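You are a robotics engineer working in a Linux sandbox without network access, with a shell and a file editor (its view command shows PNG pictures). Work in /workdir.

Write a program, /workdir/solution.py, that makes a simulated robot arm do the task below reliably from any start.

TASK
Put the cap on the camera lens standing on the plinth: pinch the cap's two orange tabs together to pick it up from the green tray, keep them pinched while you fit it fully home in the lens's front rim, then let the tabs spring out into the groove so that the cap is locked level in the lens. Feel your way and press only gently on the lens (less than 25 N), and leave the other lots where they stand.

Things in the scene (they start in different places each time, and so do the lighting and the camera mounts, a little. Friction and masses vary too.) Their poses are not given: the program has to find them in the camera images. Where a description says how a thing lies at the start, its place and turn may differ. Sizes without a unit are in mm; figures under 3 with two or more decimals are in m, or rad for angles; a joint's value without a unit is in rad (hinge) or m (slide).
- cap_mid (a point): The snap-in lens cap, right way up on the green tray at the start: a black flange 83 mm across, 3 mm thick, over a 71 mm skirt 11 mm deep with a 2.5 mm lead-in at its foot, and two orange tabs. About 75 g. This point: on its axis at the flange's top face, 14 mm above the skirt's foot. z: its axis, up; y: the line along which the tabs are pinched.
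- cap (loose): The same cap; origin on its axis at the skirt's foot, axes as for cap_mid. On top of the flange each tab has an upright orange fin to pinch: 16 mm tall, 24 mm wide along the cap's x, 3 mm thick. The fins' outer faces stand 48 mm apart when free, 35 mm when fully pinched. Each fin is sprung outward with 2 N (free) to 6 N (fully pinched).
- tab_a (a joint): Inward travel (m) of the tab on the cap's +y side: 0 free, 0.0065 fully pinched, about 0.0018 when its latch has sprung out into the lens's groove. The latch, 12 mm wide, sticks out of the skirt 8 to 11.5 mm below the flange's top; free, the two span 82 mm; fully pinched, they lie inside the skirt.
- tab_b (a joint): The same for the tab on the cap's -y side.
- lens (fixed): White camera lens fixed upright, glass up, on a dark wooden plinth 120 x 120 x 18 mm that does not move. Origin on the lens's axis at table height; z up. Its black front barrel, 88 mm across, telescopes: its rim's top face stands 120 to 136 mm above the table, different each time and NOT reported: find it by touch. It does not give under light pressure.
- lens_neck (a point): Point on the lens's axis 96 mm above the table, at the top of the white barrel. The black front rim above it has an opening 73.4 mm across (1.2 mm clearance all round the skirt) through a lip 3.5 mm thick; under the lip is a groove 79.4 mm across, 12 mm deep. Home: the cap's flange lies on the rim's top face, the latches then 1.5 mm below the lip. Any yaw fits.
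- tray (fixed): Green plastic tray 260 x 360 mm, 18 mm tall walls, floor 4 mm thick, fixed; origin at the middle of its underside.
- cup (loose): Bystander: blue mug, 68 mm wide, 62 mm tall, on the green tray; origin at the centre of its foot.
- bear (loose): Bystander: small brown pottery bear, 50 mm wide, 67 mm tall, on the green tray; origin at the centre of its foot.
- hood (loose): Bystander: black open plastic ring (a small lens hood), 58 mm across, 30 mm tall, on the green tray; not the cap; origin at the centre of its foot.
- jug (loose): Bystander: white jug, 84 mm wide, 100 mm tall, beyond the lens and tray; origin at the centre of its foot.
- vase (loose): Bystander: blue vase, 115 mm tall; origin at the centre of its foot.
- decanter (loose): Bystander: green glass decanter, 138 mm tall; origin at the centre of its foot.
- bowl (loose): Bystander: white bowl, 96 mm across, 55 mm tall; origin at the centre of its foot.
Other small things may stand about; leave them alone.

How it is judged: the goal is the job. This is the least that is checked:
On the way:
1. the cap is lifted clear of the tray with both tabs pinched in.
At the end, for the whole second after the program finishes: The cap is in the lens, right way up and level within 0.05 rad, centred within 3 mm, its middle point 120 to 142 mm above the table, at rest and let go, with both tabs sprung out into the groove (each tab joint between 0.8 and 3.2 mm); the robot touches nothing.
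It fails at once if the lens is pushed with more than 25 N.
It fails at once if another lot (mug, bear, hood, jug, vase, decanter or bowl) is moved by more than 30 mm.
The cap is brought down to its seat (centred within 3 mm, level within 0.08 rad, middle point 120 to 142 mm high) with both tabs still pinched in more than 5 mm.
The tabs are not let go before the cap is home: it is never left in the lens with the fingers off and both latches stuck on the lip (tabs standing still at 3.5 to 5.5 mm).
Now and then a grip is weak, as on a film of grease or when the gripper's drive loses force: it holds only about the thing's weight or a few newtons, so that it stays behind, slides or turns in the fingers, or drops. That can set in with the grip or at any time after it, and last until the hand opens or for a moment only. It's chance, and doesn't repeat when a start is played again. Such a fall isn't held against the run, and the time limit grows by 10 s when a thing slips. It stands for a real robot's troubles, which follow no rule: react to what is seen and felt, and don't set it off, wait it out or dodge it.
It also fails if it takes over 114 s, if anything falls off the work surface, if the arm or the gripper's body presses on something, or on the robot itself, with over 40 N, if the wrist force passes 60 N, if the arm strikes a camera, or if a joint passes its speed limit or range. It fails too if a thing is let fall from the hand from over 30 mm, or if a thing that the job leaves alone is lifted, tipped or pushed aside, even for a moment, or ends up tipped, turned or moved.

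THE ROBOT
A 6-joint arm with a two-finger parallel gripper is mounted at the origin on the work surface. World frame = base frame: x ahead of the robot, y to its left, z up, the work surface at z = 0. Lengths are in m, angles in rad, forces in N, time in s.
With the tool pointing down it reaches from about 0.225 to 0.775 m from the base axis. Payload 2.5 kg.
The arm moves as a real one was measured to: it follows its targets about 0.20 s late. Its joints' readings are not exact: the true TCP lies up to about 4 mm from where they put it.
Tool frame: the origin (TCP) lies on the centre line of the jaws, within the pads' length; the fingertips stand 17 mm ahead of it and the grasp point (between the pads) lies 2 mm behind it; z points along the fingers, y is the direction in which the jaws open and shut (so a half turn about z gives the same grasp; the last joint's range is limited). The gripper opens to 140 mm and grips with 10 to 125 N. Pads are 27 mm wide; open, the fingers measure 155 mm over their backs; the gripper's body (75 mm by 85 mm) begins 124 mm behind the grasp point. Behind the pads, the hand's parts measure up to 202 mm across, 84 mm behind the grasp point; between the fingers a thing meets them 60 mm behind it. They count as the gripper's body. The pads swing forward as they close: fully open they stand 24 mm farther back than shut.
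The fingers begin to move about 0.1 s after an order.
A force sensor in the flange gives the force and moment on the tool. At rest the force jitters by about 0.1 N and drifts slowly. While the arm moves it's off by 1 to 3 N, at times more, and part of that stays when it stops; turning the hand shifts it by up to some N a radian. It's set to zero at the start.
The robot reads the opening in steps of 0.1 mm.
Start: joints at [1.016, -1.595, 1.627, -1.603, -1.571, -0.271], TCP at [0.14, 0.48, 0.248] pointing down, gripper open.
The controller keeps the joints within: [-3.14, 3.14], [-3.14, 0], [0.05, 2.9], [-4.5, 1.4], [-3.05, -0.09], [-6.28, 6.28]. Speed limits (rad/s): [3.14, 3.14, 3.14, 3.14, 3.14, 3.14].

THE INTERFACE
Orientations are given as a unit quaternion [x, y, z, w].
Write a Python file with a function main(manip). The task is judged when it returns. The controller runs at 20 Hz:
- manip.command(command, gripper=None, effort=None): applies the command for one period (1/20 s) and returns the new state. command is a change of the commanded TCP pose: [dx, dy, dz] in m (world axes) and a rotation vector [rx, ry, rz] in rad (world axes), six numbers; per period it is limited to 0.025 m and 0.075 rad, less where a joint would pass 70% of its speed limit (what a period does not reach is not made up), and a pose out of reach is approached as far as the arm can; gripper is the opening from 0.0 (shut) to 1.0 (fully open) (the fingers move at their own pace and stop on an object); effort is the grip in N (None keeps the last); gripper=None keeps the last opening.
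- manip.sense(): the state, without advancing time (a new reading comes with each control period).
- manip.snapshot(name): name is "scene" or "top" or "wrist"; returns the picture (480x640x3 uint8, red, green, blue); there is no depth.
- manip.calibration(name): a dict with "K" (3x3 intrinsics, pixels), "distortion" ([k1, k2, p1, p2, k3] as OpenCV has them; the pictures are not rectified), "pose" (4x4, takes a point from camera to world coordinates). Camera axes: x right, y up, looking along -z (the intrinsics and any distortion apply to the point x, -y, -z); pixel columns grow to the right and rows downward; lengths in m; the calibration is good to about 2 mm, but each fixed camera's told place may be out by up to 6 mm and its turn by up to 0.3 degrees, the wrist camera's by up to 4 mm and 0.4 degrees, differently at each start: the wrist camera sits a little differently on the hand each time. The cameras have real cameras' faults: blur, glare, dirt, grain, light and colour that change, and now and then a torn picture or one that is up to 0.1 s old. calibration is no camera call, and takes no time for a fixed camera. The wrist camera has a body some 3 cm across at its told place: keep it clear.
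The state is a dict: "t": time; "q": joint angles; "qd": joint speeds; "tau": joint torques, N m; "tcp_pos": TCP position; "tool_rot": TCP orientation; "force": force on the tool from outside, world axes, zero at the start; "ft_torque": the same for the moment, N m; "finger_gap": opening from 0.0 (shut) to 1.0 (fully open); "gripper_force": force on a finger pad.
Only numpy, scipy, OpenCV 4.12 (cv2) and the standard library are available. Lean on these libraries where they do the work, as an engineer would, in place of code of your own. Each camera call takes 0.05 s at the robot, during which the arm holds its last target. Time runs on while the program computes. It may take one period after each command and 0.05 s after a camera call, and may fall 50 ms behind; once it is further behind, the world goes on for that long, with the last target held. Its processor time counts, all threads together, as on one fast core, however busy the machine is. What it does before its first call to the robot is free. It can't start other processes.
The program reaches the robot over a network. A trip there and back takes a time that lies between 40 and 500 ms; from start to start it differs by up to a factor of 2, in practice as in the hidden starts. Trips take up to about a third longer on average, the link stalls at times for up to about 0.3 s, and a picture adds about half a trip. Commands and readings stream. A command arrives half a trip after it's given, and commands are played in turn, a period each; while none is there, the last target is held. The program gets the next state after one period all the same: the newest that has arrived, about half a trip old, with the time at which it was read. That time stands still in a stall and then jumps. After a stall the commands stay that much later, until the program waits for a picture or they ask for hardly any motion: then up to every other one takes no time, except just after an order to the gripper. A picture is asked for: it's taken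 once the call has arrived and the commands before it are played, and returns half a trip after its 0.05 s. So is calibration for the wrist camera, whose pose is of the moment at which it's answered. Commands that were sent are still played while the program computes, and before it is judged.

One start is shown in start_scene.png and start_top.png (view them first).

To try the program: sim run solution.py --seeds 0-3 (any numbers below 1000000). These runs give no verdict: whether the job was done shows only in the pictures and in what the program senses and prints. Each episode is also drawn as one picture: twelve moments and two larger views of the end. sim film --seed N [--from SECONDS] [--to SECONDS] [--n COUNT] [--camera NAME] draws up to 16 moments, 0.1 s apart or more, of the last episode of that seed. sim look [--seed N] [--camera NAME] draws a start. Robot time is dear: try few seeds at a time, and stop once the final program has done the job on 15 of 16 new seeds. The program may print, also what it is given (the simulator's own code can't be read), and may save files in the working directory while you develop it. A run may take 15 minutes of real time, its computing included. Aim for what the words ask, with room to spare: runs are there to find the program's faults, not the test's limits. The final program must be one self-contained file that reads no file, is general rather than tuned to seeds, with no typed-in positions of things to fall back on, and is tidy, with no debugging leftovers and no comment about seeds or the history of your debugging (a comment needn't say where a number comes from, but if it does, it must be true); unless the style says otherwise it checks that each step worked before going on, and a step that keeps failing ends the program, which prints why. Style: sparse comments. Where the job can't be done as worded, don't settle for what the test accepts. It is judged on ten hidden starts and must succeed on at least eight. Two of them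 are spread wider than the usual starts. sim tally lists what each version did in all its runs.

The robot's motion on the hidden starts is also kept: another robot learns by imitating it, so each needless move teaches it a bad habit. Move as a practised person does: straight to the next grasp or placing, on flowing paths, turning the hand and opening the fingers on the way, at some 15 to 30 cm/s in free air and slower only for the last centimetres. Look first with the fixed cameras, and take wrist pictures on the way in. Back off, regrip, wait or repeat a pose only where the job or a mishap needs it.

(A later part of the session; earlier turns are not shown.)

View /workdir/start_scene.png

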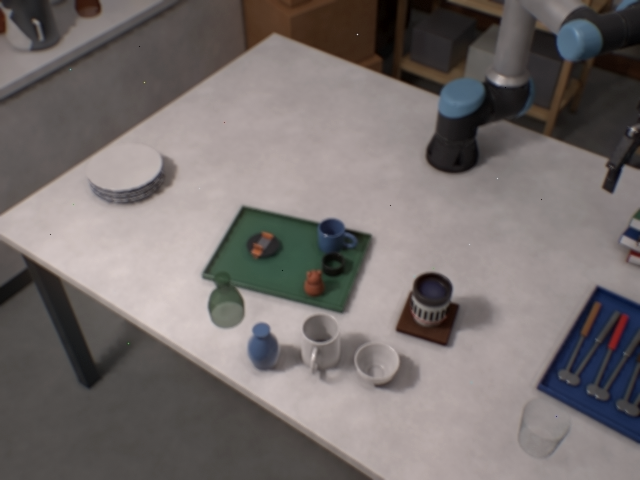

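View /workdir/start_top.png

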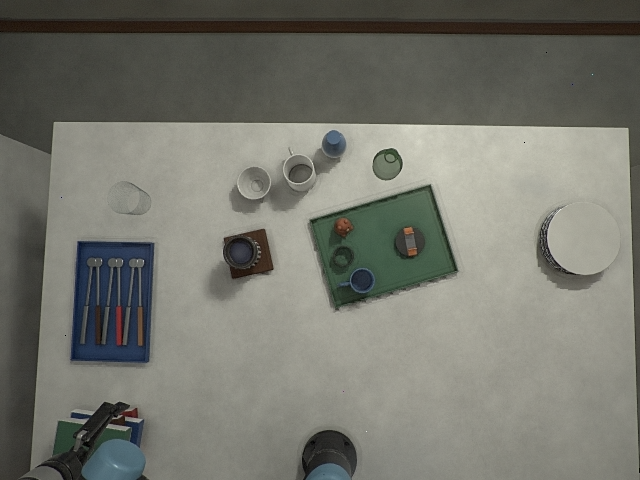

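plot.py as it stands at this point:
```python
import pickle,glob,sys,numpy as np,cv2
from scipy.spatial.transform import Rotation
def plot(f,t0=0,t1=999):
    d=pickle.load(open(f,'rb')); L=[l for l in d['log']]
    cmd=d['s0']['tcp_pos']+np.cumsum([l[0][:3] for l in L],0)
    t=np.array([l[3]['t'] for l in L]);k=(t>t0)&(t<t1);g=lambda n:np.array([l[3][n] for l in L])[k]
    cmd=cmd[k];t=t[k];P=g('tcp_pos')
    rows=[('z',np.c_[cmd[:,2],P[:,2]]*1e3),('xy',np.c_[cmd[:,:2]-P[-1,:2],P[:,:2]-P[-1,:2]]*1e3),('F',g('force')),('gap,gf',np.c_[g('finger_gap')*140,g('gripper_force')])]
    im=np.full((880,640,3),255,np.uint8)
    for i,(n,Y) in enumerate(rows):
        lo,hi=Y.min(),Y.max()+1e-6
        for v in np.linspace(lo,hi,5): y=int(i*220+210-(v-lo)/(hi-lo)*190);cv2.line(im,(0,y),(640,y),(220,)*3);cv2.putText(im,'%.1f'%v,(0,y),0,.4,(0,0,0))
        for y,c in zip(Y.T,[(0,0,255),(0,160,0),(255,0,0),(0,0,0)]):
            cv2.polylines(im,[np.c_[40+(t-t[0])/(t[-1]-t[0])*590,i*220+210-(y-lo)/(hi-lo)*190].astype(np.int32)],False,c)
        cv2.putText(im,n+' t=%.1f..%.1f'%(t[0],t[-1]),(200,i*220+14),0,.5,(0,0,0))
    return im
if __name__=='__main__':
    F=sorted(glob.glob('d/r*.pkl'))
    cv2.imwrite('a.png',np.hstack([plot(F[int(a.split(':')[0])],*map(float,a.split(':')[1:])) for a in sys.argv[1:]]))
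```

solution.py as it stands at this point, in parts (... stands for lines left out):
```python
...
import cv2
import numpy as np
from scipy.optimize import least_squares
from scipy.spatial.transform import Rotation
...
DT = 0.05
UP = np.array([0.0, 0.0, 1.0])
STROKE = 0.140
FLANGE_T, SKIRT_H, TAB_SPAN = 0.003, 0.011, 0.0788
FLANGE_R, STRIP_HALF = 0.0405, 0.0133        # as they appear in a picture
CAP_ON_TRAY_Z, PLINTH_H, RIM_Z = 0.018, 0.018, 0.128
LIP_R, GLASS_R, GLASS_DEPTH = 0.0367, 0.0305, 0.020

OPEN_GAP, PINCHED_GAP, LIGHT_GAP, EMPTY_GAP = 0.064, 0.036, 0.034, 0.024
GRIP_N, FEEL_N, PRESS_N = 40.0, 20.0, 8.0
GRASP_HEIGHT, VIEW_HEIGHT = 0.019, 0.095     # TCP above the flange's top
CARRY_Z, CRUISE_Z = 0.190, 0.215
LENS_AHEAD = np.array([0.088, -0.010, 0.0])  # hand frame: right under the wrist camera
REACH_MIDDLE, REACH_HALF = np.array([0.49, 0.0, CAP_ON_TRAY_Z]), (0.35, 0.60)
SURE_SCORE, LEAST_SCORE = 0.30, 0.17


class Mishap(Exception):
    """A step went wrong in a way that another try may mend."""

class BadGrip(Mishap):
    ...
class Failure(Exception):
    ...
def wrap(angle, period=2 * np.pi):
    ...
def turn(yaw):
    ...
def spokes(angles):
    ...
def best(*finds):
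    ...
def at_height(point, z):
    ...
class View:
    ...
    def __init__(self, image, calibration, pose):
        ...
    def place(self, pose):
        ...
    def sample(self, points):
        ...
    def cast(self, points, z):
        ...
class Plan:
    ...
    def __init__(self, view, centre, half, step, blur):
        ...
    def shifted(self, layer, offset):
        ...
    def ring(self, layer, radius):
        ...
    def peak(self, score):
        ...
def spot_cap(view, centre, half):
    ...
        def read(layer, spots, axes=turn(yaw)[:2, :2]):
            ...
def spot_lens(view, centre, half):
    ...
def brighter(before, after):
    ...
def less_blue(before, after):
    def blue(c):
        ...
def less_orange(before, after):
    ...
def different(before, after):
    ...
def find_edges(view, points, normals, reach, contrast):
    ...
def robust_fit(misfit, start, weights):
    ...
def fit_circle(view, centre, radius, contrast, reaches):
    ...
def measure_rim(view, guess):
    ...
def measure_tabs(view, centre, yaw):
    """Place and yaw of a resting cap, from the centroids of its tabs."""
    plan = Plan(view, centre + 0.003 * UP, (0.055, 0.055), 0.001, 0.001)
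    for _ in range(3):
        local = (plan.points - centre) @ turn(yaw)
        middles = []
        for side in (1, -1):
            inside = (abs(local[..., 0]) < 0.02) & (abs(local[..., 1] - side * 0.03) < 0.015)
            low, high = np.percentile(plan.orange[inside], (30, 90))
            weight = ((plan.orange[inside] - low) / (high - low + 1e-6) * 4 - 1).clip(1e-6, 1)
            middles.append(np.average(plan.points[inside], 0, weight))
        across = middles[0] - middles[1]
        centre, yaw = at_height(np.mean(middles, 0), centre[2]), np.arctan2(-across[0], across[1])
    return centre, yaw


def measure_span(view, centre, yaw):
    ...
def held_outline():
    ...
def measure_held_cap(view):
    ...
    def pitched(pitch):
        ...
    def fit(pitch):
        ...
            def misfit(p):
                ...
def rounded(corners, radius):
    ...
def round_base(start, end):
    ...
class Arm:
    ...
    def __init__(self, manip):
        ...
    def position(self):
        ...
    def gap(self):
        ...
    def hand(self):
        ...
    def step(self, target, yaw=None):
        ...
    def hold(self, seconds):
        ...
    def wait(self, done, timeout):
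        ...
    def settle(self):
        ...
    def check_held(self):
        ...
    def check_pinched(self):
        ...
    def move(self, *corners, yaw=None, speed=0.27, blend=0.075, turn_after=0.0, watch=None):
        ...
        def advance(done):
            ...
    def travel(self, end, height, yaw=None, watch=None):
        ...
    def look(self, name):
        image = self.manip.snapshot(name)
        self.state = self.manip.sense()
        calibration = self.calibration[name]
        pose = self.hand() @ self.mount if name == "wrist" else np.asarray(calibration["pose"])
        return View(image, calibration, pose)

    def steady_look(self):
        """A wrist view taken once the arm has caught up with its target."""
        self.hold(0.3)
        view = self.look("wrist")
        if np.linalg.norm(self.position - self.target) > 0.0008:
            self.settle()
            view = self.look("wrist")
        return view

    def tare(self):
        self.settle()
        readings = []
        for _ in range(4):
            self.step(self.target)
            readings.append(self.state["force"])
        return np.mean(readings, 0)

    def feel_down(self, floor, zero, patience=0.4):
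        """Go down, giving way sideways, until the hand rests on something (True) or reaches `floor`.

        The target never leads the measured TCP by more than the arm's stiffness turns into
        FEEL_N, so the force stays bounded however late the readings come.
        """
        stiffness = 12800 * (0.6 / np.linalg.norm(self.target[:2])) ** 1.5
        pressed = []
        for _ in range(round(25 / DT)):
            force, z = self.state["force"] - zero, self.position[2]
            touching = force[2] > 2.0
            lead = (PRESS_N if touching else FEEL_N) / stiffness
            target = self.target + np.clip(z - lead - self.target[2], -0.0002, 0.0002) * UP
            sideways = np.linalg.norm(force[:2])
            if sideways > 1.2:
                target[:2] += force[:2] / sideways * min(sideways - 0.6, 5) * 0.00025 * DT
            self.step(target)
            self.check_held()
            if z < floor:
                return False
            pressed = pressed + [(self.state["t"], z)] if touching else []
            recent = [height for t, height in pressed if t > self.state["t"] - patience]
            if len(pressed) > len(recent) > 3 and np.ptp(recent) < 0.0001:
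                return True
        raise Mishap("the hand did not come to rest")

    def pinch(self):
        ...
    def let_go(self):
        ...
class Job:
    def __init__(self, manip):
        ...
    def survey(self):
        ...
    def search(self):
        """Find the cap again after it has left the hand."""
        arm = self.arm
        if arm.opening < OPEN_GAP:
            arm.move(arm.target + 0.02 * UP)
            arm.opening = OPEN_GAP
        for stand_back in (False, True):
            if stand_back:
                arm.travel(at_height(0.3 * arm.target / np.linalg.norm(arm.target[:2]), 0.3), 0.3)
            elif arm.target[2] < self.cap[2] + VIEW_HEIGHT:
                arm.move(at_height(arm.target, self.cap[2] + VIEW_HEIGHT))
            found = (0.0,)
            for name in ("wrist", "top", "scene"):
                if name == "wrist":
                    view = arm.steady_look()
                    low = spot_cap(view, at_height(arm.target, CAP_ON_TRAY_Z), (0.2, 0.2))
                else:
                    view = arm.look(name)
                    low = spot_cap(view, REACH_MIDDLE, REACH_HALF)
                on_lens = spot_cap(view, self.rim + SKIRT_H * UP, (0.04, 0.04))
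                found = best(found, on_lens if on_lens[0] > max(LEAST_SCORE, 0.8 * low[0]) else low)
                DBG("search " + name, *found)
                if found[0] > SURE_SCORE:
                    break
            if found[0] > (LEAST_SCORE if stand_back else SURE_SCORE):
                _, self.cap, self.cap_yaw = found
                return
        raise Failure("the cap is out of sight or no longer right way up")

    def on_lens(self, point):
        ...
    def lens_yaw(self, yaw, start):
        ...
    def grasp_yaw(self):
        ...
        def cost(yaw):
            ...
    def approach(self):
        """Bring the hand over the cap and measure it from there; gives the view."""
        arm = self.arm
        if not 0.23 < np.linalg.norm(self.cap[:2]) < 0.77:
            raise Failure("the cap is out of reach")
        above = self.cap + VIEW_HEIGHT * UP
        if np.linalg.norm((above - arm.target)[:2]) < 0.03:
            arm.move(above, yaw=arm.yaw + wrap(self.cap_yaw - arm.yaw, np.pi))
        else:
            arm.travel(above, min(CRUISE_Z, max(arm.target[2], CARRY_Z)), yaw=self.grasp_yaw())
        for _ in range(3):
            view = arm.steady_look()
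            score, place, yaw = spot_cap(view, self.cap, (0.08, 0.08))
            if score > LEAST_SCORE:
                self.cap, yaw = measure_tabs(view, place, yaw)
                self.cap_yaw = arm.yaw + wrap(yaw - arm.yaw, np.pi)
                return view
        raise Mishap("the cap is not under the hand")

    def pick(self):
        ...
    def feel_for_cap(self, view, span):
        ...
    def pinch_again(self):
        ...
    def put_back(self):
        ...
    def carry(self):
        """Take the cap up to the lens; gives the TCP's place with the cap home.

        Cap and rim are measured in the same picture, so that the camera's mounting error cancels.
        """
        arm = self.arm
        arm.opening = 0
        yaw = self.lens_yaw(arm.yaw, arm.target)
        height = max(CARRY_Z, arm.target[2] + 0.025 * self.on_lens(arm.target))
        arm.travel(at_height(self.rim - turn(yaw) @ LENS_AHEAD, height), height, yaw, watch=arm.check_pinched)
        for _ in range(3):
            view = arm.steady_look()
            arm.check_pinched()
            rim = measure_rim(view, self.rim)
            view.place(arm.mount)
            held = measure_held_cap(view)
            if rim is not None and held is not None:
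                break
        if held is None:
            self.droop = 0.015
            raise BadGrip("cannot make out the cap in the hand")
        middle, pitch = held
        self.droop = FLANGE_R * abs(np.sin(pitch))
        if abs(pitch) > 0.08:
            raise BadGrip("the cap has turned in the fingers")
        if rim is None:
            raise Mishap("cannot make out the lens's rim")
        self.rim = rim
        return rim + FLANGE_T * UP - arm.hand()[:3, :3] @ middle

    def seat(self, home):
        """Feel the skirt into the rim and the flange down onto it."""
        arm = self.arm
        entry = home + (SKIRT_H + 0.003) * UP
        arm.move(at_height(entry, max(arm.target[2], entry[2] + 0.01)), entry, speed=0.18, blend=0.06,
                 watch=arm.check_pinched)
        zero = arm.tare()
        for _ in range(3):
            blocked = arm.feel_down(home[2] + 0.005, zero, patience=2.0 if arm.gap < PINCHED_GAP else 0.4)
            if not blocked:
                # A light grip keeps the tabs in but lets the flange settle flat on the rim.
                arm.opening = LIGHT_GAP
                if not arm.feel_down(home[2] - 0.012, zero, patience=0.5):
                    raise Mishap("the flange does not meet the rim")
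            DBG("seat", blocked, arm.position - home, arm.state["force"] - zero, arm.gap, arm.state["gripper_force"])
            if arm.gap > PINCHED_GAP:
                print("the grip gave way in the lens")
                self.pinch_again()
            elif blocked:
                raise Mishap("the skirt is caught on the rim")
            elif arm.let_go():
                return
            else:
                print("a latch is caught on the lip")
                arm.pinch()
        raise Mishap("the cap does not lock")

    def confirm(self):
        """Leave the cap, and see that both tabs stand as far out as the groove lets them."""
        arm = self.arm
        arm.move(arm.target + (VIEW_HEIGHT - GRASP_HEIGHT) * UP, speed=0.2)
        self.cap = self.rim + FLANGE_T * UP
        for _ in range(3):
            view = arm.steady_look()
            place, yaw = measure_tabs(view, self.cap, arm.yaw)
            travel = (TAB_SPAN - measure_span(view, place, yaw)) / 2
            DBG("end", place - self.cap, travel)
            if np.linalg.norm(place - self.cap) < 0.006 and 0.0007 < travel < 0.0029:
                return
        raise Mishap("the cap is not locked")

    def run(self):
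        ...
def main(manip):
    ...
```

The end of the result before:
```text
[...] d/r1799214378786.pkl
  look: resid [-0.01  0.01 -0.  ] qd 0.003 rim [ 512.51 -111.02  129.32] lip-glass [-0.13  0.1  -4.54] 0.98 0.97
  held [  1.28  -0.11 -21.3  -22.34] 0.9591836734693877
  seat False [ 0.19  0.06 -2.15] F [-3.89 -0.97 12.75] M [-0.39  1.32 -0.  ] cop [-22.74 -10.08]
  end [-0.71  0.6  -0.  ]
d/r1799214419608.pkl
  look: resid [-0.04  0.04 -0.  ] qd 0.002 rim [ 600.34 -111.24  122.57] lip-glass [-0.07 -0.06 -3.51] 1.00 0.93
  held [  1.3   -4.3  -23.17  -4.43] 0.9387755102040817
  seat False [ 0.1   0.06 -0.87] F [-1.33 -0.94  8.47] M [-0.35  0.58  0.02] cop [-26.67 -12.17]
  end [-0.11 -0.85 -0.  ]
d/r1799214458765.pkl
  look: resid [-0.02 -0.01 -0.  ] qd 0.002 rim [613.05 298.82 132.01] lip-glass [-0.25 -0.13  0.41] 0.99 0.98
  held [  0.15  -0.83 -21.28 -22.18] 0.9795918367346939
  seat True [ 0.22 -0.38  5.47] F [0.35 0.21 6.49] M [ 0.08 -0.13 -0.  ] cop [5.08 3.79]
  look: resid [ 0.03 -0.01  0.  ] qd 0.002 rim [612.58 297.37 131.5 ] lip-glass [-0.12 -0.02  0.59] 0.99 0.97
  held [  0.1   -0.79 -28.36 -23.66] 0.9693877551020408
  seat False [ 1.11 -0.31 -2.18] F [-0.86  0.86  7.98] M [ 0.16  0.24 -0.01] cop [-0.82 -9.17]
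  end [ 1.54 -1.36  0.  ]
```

```bash
cd /workdir; cat solution.py tail.py > dev.py; cat >> dev.py <<'E'
def run(self):
    self.survey(); arm=self.arm
    yaw=np.pi/2; stand=at_height(self.rim-turn(yaw)@LENS_AHEAD,CARRY_Z)
    arm.travel(stand,.215,yaw)
    def m(tag):
        v=arm.steady_look(); print(tag,end=' '); measure_rim(v,self.rim)
    m('arrive');m('again')
    for d in ([0,-.06,0],[0,.005,0],[0,.06,0],[.06,0,0],[-.06,0,0],[0,0,.05],[0,0,-.02]):
        arm.move(stand+d);arm.move(stand);m(str(d))
Job.run=run
E
sim run dev.py --seeds 101,102
```

```text
seed 101: ran (23.67 s, 0.21 s of it while the program computed)
  peaks (forces smoothed over 0.04 s; joint_speed as a share of its limit): {'wrist_N': 1.03, 'joint_speed': 0.24}
  printed:
      0.0 survey 0.3796 0.4273
    arrive   3.8 rim [496.35 264.48 122.04] 0.9111 [496.51 264.77 117.43] 0.9556
    again   4.9 rim [496.23 264.65 121.71] 0.9 [496.29 264.89 117.75] 0.9111
    [0, -0.06, 0]   7.3 rim [496.16 265.38 121.78] 0.9444 [496.26 265.66 117.53] 0.9444
    [0, 0.005, 0]   9.6 rim [496.13 264.28 121.67] 0.9333 [496.31 264.58 118.06] 0.9222
    [0, 0.06, 0]  12.0 rim [496.13 263.89 121.39] 0.9667 [496.26 264.23 117.62] 0.8778
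    [0.06, 0, 0]  14.4 rim [495.39 264.71 121.74] 0.9556 [495.54 264.97 117.82] 0.9222
    [-0.06, 0, 0]  16.8 rim [496.79 264.62 122.98] 0.8889 [497.   264.94 117.87] 0.9444
    [0, 0, 0.05]  19.2 rim [496.21 264.72 121.21] 0.9333 [496.39 264.94 117.14] 0.9556
    [0, 0, -0.02]  21.4 rim [496.05 264.76 121.89] 0.9444 [496.23 264.93 118.07] 0.8889
    the cap is locked in the lens
seed 102: ran (26.43 s, 0.22 s of it while the program computed)
  peaks (forces smoothed over 0.04 s; joint_speed as a share of its limit): {'wrist_N': 1.07, 'joint_speed': 0.29}
  printed:
      0.0 survey 0.5115 0.3103
    arrive   5.1 rim [ 501.83 -140.88  114.53] 0.8111 [ 502.03 -141.06  118.  ] 0.8444
    again   6.2 rim [ 501.39 -140.02  116.07] 0.8333 [ 501.59 -140.14  119.25] 0.8111
    [0, -0.06, 0]   8.8 rim [ 501.34 -138.88  116.27] 0.8333 [ 501.57 -138.98  119.2 ] 0.8333
    [0, 0.005, 0]  11.2 rim [ 501.41 -139.97  117.02] 0.8889 [ 501.57 -140.18  119.19] 0.8667
    [0, 0.06, 0]  13.9 rim [ 501.45 -140.49  116.37] 0.8889 [ 501.59 -140.59  118.88] 0.8111
    [0.06, 0, 0]  16.5 rim [ 500.39 -140.14  116.97] 0.8556 [ 500.56 -140.08  118.84] 0.8667
    [-0.06, 0, 0]  19.1 rim [ 501.81 -139.86  116.8 ] 0.8556 [ 502.04 -140.06  118.8 ] 0.8111
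    [0, 0, 0.05]  21.6 rim [ 501.35 -140.04  115.55] 0.9111 [ 501.62 -140.07  117.54] 0.8667
    [0, 0, -0.02]  24.0 rim [ 501.33 -139.8   116.8 ] 0.8444 [ 501.54 -140.03  119.3 ] 0.8111
    the cap is locked in the lens
seed 101 drawn, picture: /workdir/pics/film_21_101.png
seed 102 drawn, picture: /workdir/pics/film_21_102.png
2 run
```

```bash
cd /workdir; cat > v.py <<'E'
import pickle,glob,cv2,numpy as np
from scipy.ndimage import median_filter
I=[]
for f in sorted(glob.glob('d/[qr]*.pkl')):
    for p in pickle.load(open(f,'rb'))['pics']: I.append(p[1])
def tear(im):
    g=cv2.blur(im.astype(np.float32).mean(2),(5,1)); gx=np.diff(g,axis=1)
    d=((gx[1:]-gx[:-1])**2).mean(1); r=d/median_filter(d,15); return r.max(),r.argmax()
S=sorted([(*tear(im),i) for i,im in enumerate(I)])[::-1];print(len(I),[(round(float(a),1),int(b)) for a,b,c in S[:20]])
cv2.imwrite('a.png',np.vstack([np.hstack([I[s[2]][...,::-1] for s in S[k:k+3]]) for k in(0,3)]))
E
python3 v.py
```

View /workdir/a.png

```text
115 [(385.0, 67), (184.1, 114), (182.8, 10), (178.8, 90), (175.5, 114), (169.6, 10), (157.7, 10), (157.6, 114), (145.3, 114), (141.8, 114), (133.8, 114), (119.8, 10), (106.1, 10), (102.5, 114), (96.1, 248), (83.2, 10), (79.5, 9), (76.7, 10), (74.2, 66), (63.2, 248)]
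```

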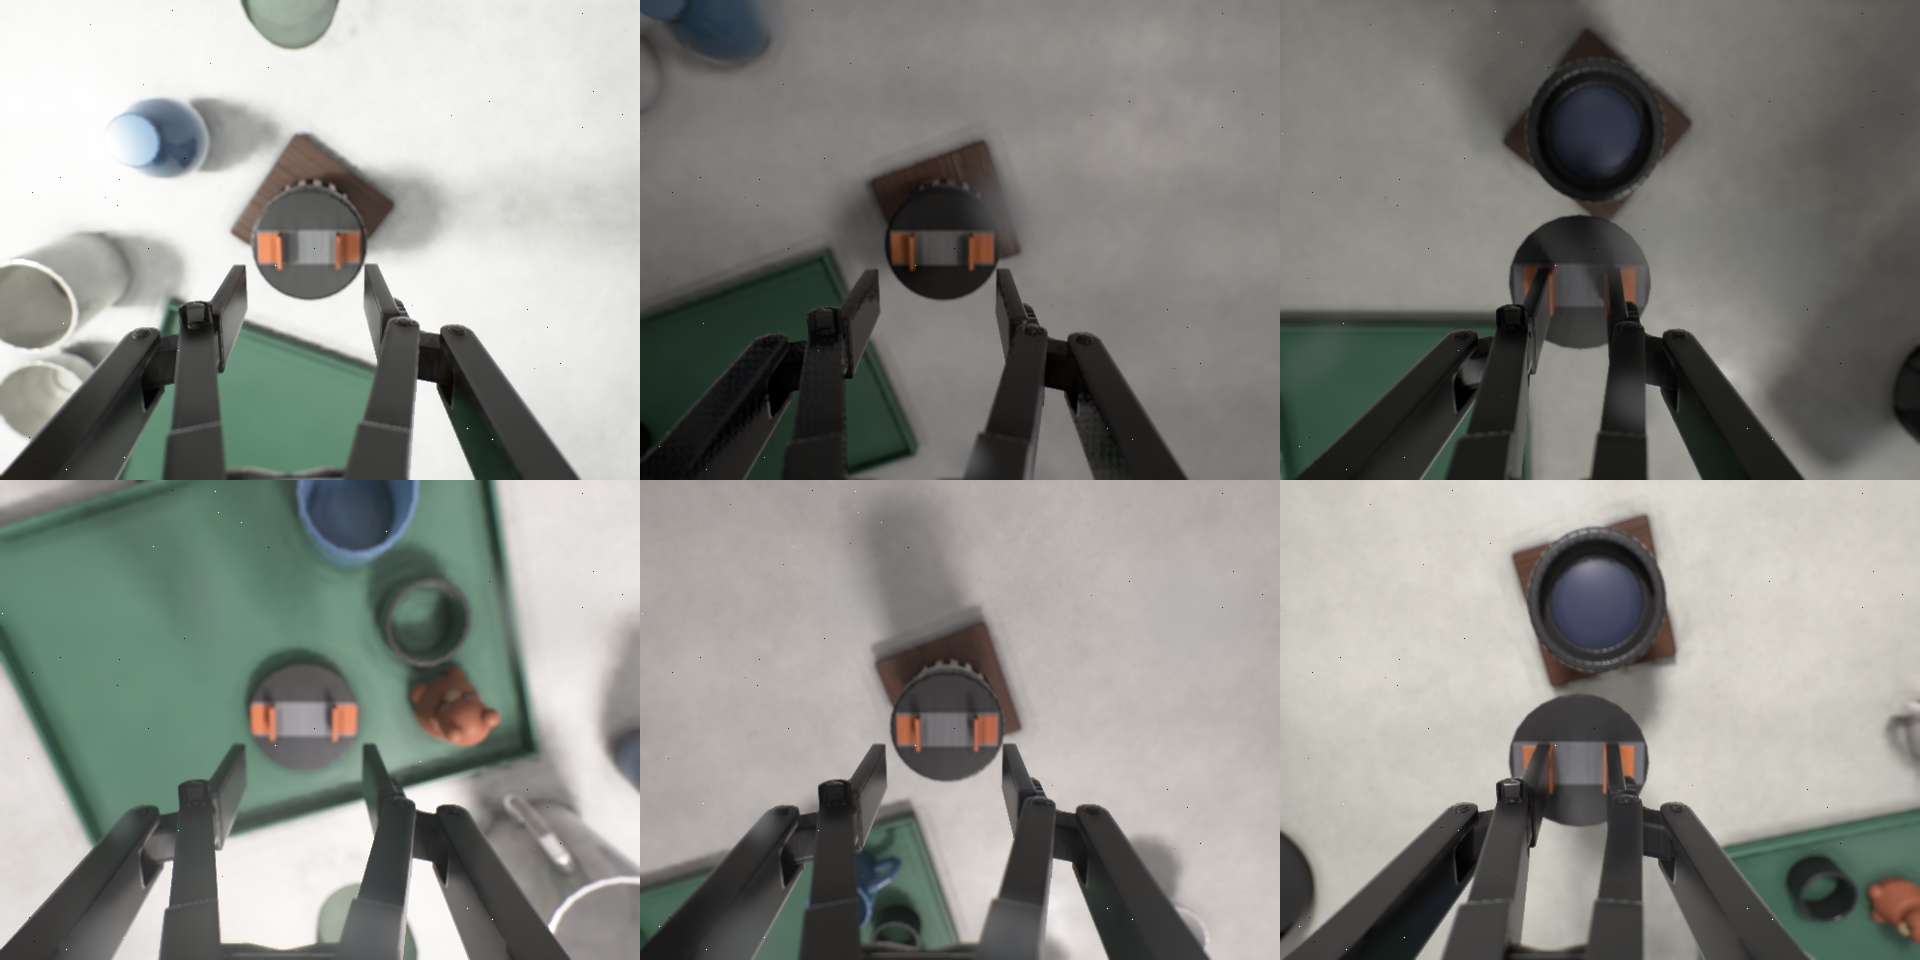

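```bash
cd /workdir; sed -i 's/cv2.blur(im.astype/cv2.blur(cv2.medianBlur(im,3).astype/' v.py; python3 v.py
python3 - <<'E'
s=open('solution.py').read()
def rep(a,b):
    global s
    assert s.count(a)==1,(a,s.count(a)); s=s.replace(a,b)
rep('''    def steady_look(self):
        """A wrist view taken once the arm has caught up with its target."""
        self.hold(0.3)
        view = self.look("wrist")
        if np.linalg.norm(self.position - self.target) > 0.0008:
''','''    def steady_look(self, fine=False):
        """A wrist view taken once the arm has caught up with its target."""
        self.hold(0.45 if fine else 0.3)
        view = self.look("wrist")
        if np.linalg.norm((self.position - self.target)[:2]) > (0.00012 if fine else 0.0008):
''')
rep('''            view = arm.steady_look()
            arm.check_pinched()''','''            view = arm.steady_look(fine=True)
            arm.check_pinched()''')
rep('''    def tare(self):
        self.settle()
        readings = []
        for _ in range(4):
            self.step(self.target)
            readings.append(self.state["force"])
        return np.mean(readings, 0)
''','''    def wrench(self):
        """Force and moment, averaged while holding still."""
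        readings = []
        for _ in range(4):
            self.step(self.target)
            readings.append(np.r_[self.state["force"], self.state["ft_torque"]])
        return np.mean(readings, 0)

    def tare(self):
        self.settle()
        return self.wrench()
''')
rep('self.state["force"] - zero, self.position[2]','self.state["force"] - zero[:3], self.position[2]')
rep('arm.state["force"] - zero, arm.gap','arm.state["force"] - zero[:3], arm.gap')
rep('''        height = max(CARRY_Z, arm.target[2] + 0.025 * self.on_lens(arm.target))
        arm.travel(at_height(self.rim - turn(yaw) @ LENS_AHEAD, height), height, yaw, watch=arm.check_pinched)
''','''        ahead = turn(yaw) @ LENS_AHEAD
        stand = at_height(self.rim - ahead, CARRY_Z)
        if self.on_lens(arm.target):
            # Come in forwards, so that the joints' slack lies as it will on the last stretch.
            stand[2] = max(CARRY_Z, arm.target[2] + 0.035)
            arm.travel(stand - 0.25 * ahead, stand[2], watch=arm.check_pinched)
            arm.move(stand, watch=arm.check_pinched)
        else:
            arm.travel(stand, CARRY_Z, yaw, watch=arm.check_pinched)
''')
rep('''        for _ in range(3):
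            blocked = arm.feel_down(home[2] + 0.005, zero, patience=2.0 if arm.gap < PINCHED_GAP else 0.4)
''','''        for attempt in range(4):
            blocked = arm.feel_down(home[2] + 0.005, zero, patience=1.5)
''')
rep('''            elif blocked:
                raise Mishap("the skirt is caught on the rim")
''','''            elif blocked:
                if attempt > 1 or arm.position[2] < home[2] + 0.0075:
                    raise Mishap("the cap does not go into the lens")
                print("the skirt is caught on the rim")
                self.sidestep(arm.wrench() - zero)
''')
rep('''    def confirm(self):''','''    def sidestep(self, wrench):
        """Lift the skirt off the lip and shift it away from the side that touched."""
        arm = self.arm
        force = wrench[:3]
        side = np.cross(UP, wrench[3:] + np.cross(SENSOR_TO_FOOT * UP, force))
        clear = at_height(arm.target, arm.position[2] + 0.0015)
        arm.move(clear, clear - 0.003 * side / np.linalg.norm(side), speed=0.01, blend=0.001)
        arm.settle()

    def confirm(self):''')
rep("CARRY_Z, CRUISE_Z = 0.190, 0.215\n","CARRY_Z, CRUISE_Z = 0.190, 0.215\nSENSOR_TO_FOOT = 0.345                       # force sensor above the held cap's foot\n")
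rep('''            elif arm.target[2] < self.cap[2] + VIEW_HEIGHT:
                arm.move(at_height(arm.target, self.cap[2] + VIEW_HEIGHT))
''','''            else:
                height = (self.rim if self.on_lens(arm.target) else self.cap)[2] + VIEW_HEIGHT
                if arm.target[2] < height:
                    arm.move(at_height(arm.target, height))
''')
rep('''            if score > LEAST_SCORE:
                self.cap, yaw''','''            if score > LEAST_SCORE + 0.04:
                self.cap, yaw''')
open('solution.py','w').write(s)
E
t(){ (cat solution.py tail.py faults.py; echo "MODE=$2") > dev$1.py; sim run dev$1.py --seeds $1 | grep -v ' rim \[\| held \|drawn\|survey'; }
t 107 "('offset',(.004,-.004,0))"; t 108 "('weak','seat',40,46)";  t 109 "('drop','seat',14,8)"; t 110 "('drop','carry',48,6)"
```

View /workdir/a.png

```text
115 [(63.5, 124), (54.3, 124), (44.4, 367), (44.4, 367), (43.6, 131), (36.9, 351), (35.6, 360), (30.5, 357), (27.5, 346), (24.2, 116), (24.2, 116), (23.3, 362), (20.7, 372), (17.6, 351), (17.1, 366), (13.5, 335), (13.5, 259), (13.3, 259), (13.2, 259), (12.5, 259)]
seed 107: ran (47.16 s, 0.26 s of it while the program computed)
  peaks (forces smoothed over 0.04 s; joint_speed as a share of its limit): {'wrist_N': 13.27, 'joint_speed': 0.2}
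  printed:
      4.0 cap [421.12 140.47  18.  ] -0.0388 0.0778
     17.3 seat 1.0 [ 0.18 -0.06  9.77] [0.13 0.83 6.7 ] 0.0308 40.2553
    the skirt is caught on the rim
     22.6 seat 1.0 [2.35 1.97 9.41] [-0.01 -0.09  6.2 ] 0.0308 40.1801
    the skirt is caught on the rim
     27.3 seat 1.0 [ 4.   -0.37  9.76] [-0.45  0.68  6.27] 0.0308 40.2651
    the cap does not go into the lens
     42.7 seat 0.0 [ 0.21 -0.17 -1.71] [-1.51  0.68  8.74] 0.0341 11.0326
     44.9 end [ 0.66 -0.61  0.  ] 0.002
    the cap is locked in the lens
1 run
seed 108: ran (31.67 s, 0.21 s of it while the program computed)
  peaks (forces smoothed over 0.04 s; joint_speed as a share of its limit): {'wrist_N': 13.91, 'joint_speed': 0.25}
  printed:
      4.1 cap [594.56 253.4   18.  ] -0.044 0.0779
     13.4 FAULT
     18.6 seat 0.0 [ 0.15 -0.09  3.87] [-0.59  0.1   4.92] 0.046 2.4077
    the grip gave way in the lens
     27.2 seat 0.0 [ 0.14 -0.08 -6.44] [0.21 0.24 7.68] 0.0341 11.4416
     29.4 end [ 0.47 -0.89  0.  ] 0.0021
    the cap is locked in the lens
1 run
seed 109: ran (70.24 s, 0.28 s of it while the program computed)
  peaks (forces smoothed over 0.04 s; joint_speed as a share of its limit): {'wrist_N': 16.22, 'joint_speed': 0.24}
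  printed:
      5.5 cap [ 615.42 -303.69   18.  ] 0.0367 0.0782
     12.9 FAULT
    the hand did not come to rest
    the cap has turned in the fingers
     50.8 cap [ 613.81 -314.16   18.  ] -0.0846 0.0786
     66.1 seat 0.0 [ 0.14  0.06 -0.64] [-0.67  0.28  7.66] 0.0341 10.8824
     68.2 end [-0.15 -1.18  0.  ] 0.0015
    the cap is locked in the lens
1 run
seed 110: ran (40.13 s, 0.2 s of it while the program computed)
  peaks (forces smoothed over 0.04 s; joint_speed as a share of its limit): {'wrist_N': 14.18, 'joint_speed': 0.26}
  printed:
      5.0 cap [ 499.45 -257.49   18.  ] -0.026 0.0787
     10.3 FAULT
    the grip gave way and the tabs sprang out
    the cap slipped out of the fingers
     12.3 search wrist 0.5399 [458.13 212.32  18.  ] 1.0472
     14.0 cap [459.98 211.77  18.  ] -0.0397 0.0768
     36.0 seat 0.0 [ 0.23  0.1  -0.13] [ 0.18 -0.01  7.41] 0.0341 10.9499
     38.1 end [-0.04 -0.58  0.  ] 0.0018
    the cap is locked in the lens
1 run
```

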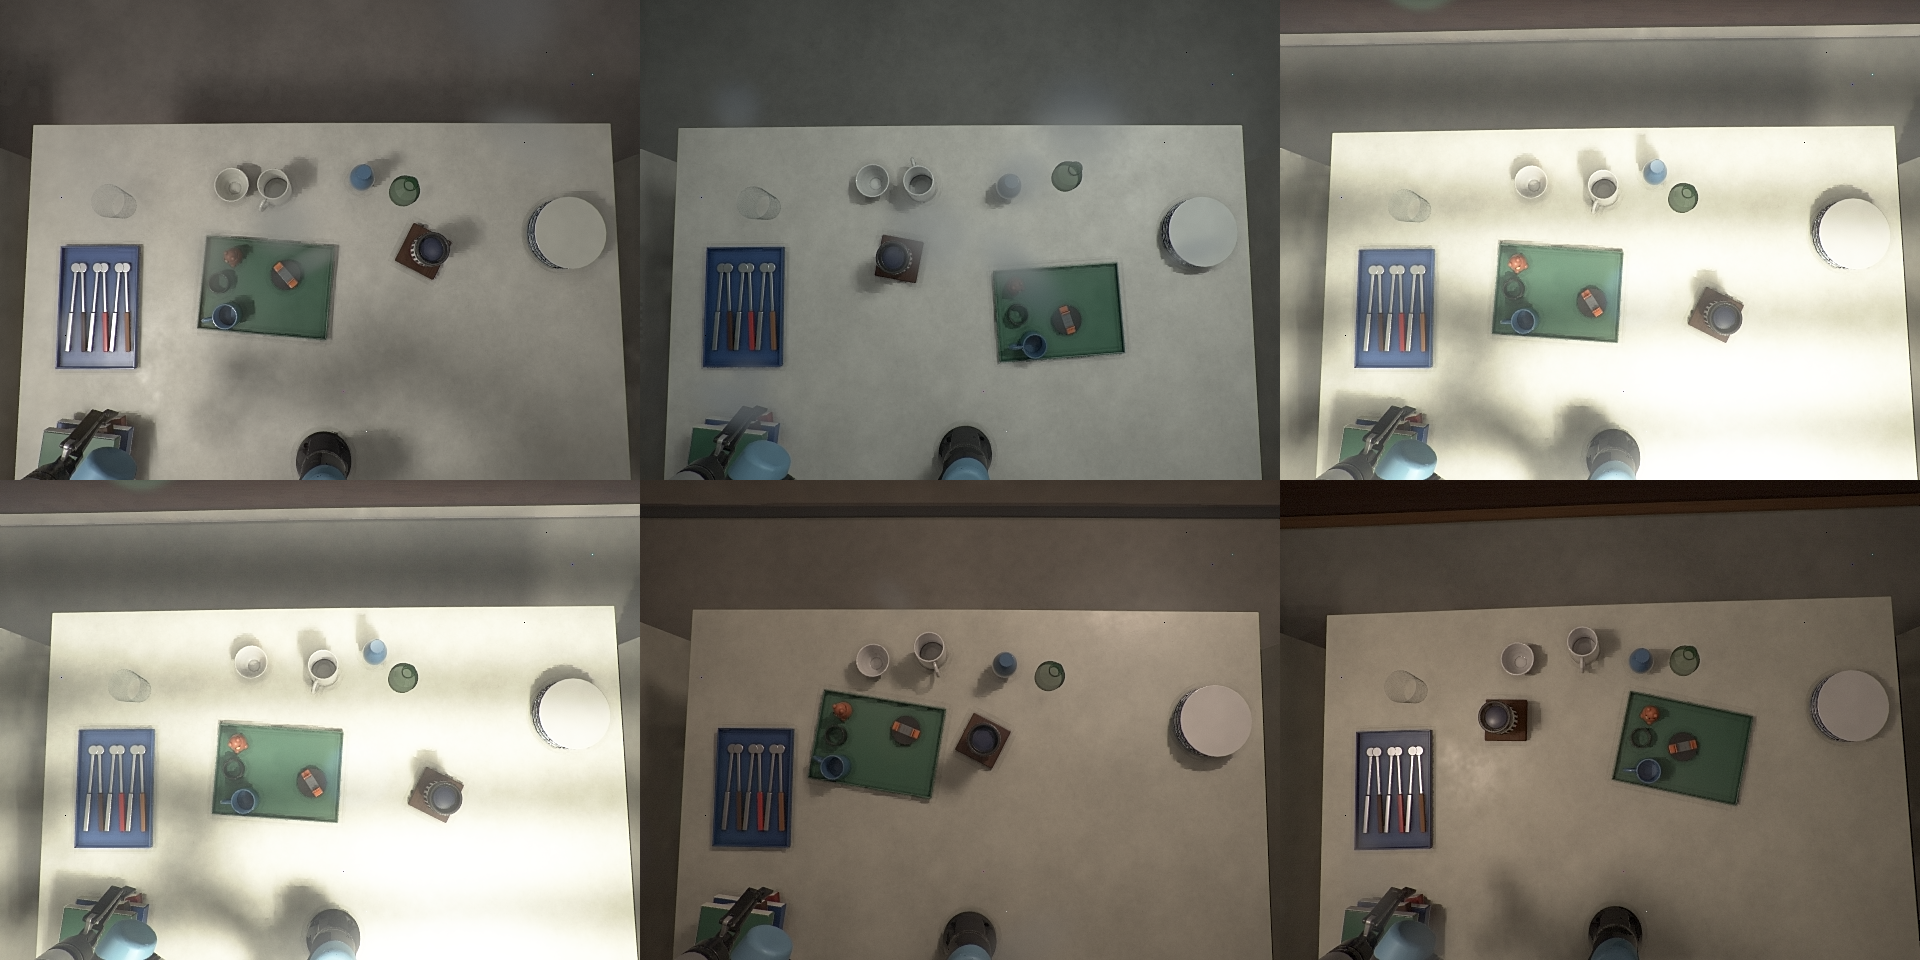

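```bash
cd /workdir; python3 plot.py -4:13:28 -3:13:28 -2:13.5:39; python3 - <<'E'
import pickle,glob,numpy as np
np.set_printoptions(precision=2,suppress=True)
d=pickle.load(open(sorted(glob.glob('d/r*.pkl'))[-4],'rb'))
for l in d['log'][::8]:
    s=l[3]
    if 11<s['t']<28: print('%.1f'%s['t'],s['tcp_pos']*1e3,s['force'],s['ft_torque'],np.cross([0,0,1],s['ft_torque']+np.cross([0,0,.345],s['force']))[:2])
print([x for x in d['dbg'] if x[0]=='seat'][-1], d['log'][-1][3]['tcp_pos'])
E
```

View /workdir/a.png

```text
11.1 [ 406.1  -130.84  189.97] [-5.23  4.32 -0.63] [ 0.06 -0.01 -0.1 ] [ 1.81 -1.43]
11.5 [ 424.16 -171.33  188.37] [-4.19  3.02 -0.7 ] [-0.04 -0.05 -0.07] [ 1.5  -1.08]
11.9 [ 439.1  -206.03  165.4 ] [-4.63  2.59 -0.6 ] [-0.05 -0.05 -0.06] [ 1.65 -0.94]
12.3 [ 439.93 -207.86  161.96] [-4.99  2.96 -0.36] [-0.04 -0.04 -0.07] [ 1.76 -1.06]
12.7 [ 439.94 -207.89  161.91] [-5.09  2.85 -0.14] [-0.03 -0.02 -0.07] [ 1.78 -1.02]
13.1 [ 439.95 -207.9   161.5 ] [-5.11  2.91 -0.06] [-0.04 -0.03 -0.06] [ 1.79 -1.04]
13.5 [ 439.94 -207.89  160.73] [-4.89  2.92  0.11] [-0.02 -0.04 -0.07] [ 1.73 -1.03]
13.9 [ 439.94 -207.89  159.97] [-4.48  2.71  0.04] [-0.03 -0.02 -0.06] [ 1.57 -0.97]
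14.3 [ 439.94 -207.89  159.47] [-4.64  2.83  0.05] [-0.01 -0.02 -0.05] [ 1.62 -0.98]
14.7 [ 439.94 -207.89  158.62] [-4.54  2.89 -0.18] [-0.02 -0.03 -0.08] [ 1.6  -1.02]
15.1 [ 439.96 -207.9   158.09] [-4.92  3.25  1.3 ] [ 0.06  0.06 -0.08] [ 1.63 -1.06]
15.5 [ 440.12 -208.    157.75] [-5.59  4.41  6.9 ] [ 0.37  0.37 -0.11] [ 1.55 -1.15]
15.9 [ 440.17 -208.05  157.77] [-4.86  3.93  5.83] [ 0.16  0.21 -0.09] [ 1.46 -1.19]
16.3 [ 440.17 -208.    157.71] [-5.12  4.19  7.11] [ 0.22  0.25 -0.09] [ 1.52 -1.22]
16.6 [ 440.17 -207.98  157.75] [-4.72  3.8   6.18] [ 0.11  0.11 -0.09] [ 1.52 -1.2 ]
17.1 [ 440.17 -207.97  157.73] [-4.93  3.96  6.66] [ 0.14  0.13 -0.09] [ 1.57 -1.23]
17.5 [ 440.16 -207.98  157.74] [-4.92  3.88  6.48] [ 0.13  0.12 -0.08] [ 1.58 -1.21]
17.9 [ 440.17 -207.98  157.74] [-4.85  3.89  6.35] [ 0.13  0.11 -0.11] [ 1.56 -1.21]
18.3 [ 440.05 -207.94  158.02] [-4.14  2.66  1.23] [-0.2  -0.09 -0.06] [ 1.52 -1.12]
18.7 [ 441.5  -206.69  159.13] [-5.    2.79 -0.33] [-0.03 -0.05 -0.04] [ 1.78 -0.99]
19.1 [ 442.35 -206.11  159.18] [-4.73  2.42 -0.46] [-0.02 -0.05 -0.05] [ 1.68 -0.86]
19.5 [ 442.38 -206.1   159.14] [-4.45  2.32 -0.7 ] [-0.03 -0.05 -0.03] [ 1.59 -0.83]
19.9 [ 442.38 -206.09  158.09] [-5.02  2.46  0.02] [-0.   -0.03 -0.05] [ 1.76 -0.85]
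20.3 [ 442.43 -206.12  157.86] [-5.23  2.98  2.15] [ 0.1   0.09 -0.04] [ 1.71 -0.93]
20.7 [ 442.51 -206.1   157.36] [-6.79  4.93  7.88] [ 0.73  0.68 -0.08] [ 1.66 -0.97]
21.1 [ 442.5  -206.1   157.44] [-6.61  4.57  6.98] [ 0.6   0.52 -0.06] [ 1.76 -0.98]
21.5 [ 442.45 -206.03  157.35] [-6.09  4.01  7.58] [ 0.48  0.43 -0.06] [ 1.67 -0.9 ]
21.9 [ 442.37 -205.98  157.39] [-5.28  3.34  6.4 ] [ 0.16  0.13 -0.05] [ 1.69 -0.99]
22.3 [ 442.33 -205.94  157.37] [-5.07  3.02  6.11] [ 0.05 -0.01 -0.05] [ 1.76 -0.99]
22.7 [ 442.32 -205.95  157.37] [-4.89  3.04  6.09] [ 0.03 -0.02 -0.05] [ 1.71 -1.03]
23.1 [ 442.33 -205.94  157.38] [-4.9   3.13  5.96] [ 0.01 -0.04 -0.05] [ 1.73 -1.07]
23.5 [ 442.32 -205.95  157.41] [-4.68  2.88  5.68] [-0.01 -0.07 -0.04] [ 1.69 -1.01]
23.9 [ 442.4  -206.24  158.48] [-4.79  2.64 -0.55] [-0.04 -0.05 -0.05] [ 1.7  -0.95]
24.3 [ 443.7  -208.05  158.8 ] [-4.62  2.74 -0.59] [-0.04 -0.05 -0.07] [ 1.65 -0.99]
24.7 [ 443.78 -208.16  158.81] [-4.57  2.89 -0.82] [-0.04 -0.07 -0.07] [ 1.64 -1.03]
25.1 [ 443.79 -208.17  158.07] [-4.87  3.24  0.55] [ 0.03 -0.   -0.07] [ 1.68 -1.09]
25.5 [ 443.9  -208.25  157.87] [-5.4   3.79  3.96] [ 0.18  0.21 -0.07] [ 1.66 -1.13]
25.9 [ 443.99 -208.32  157.76] [-5.39  3.67  5.55] [ 0.18  0.21 -0.07] [ 1.65 -1.08]
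26.3 [ 443.99 -208.31  157.73] [-5.66  3.84  6.41] [ 0.27  0.25 -0.06] [ 1.7  -1.06]
26.7 [ 443.98 -208.29  157.74] [-5.31  3.49  5.74] [ 0.17  0.14 -0.06] [ 1.69 -1.04]
27.1 [ 443.98 -208.29  157.73] [-5.55  3.75  6.4 ] [ 0.19  0.23 -0.07] [ 1.69 -1.11]
27.5 [ 443.97 -208.29  157.72] [-5.61  3.73  6.14] [ 0.19  0.18 -0.07] [ 1.75 -1.09]
27.9 [ 443.97 -208.29  157.73] [-5.43  3.64  6.16] [ 0.18  0.19 -0.07] [ 1.68 -1.08]
('seat', 42.6667, (False, array([ 0., -0., -0.]), array([-1.51,  0.68,  8.74]), 0.034121, 11.032628417015076)) [ 0.44 -0.2   0.19]
```

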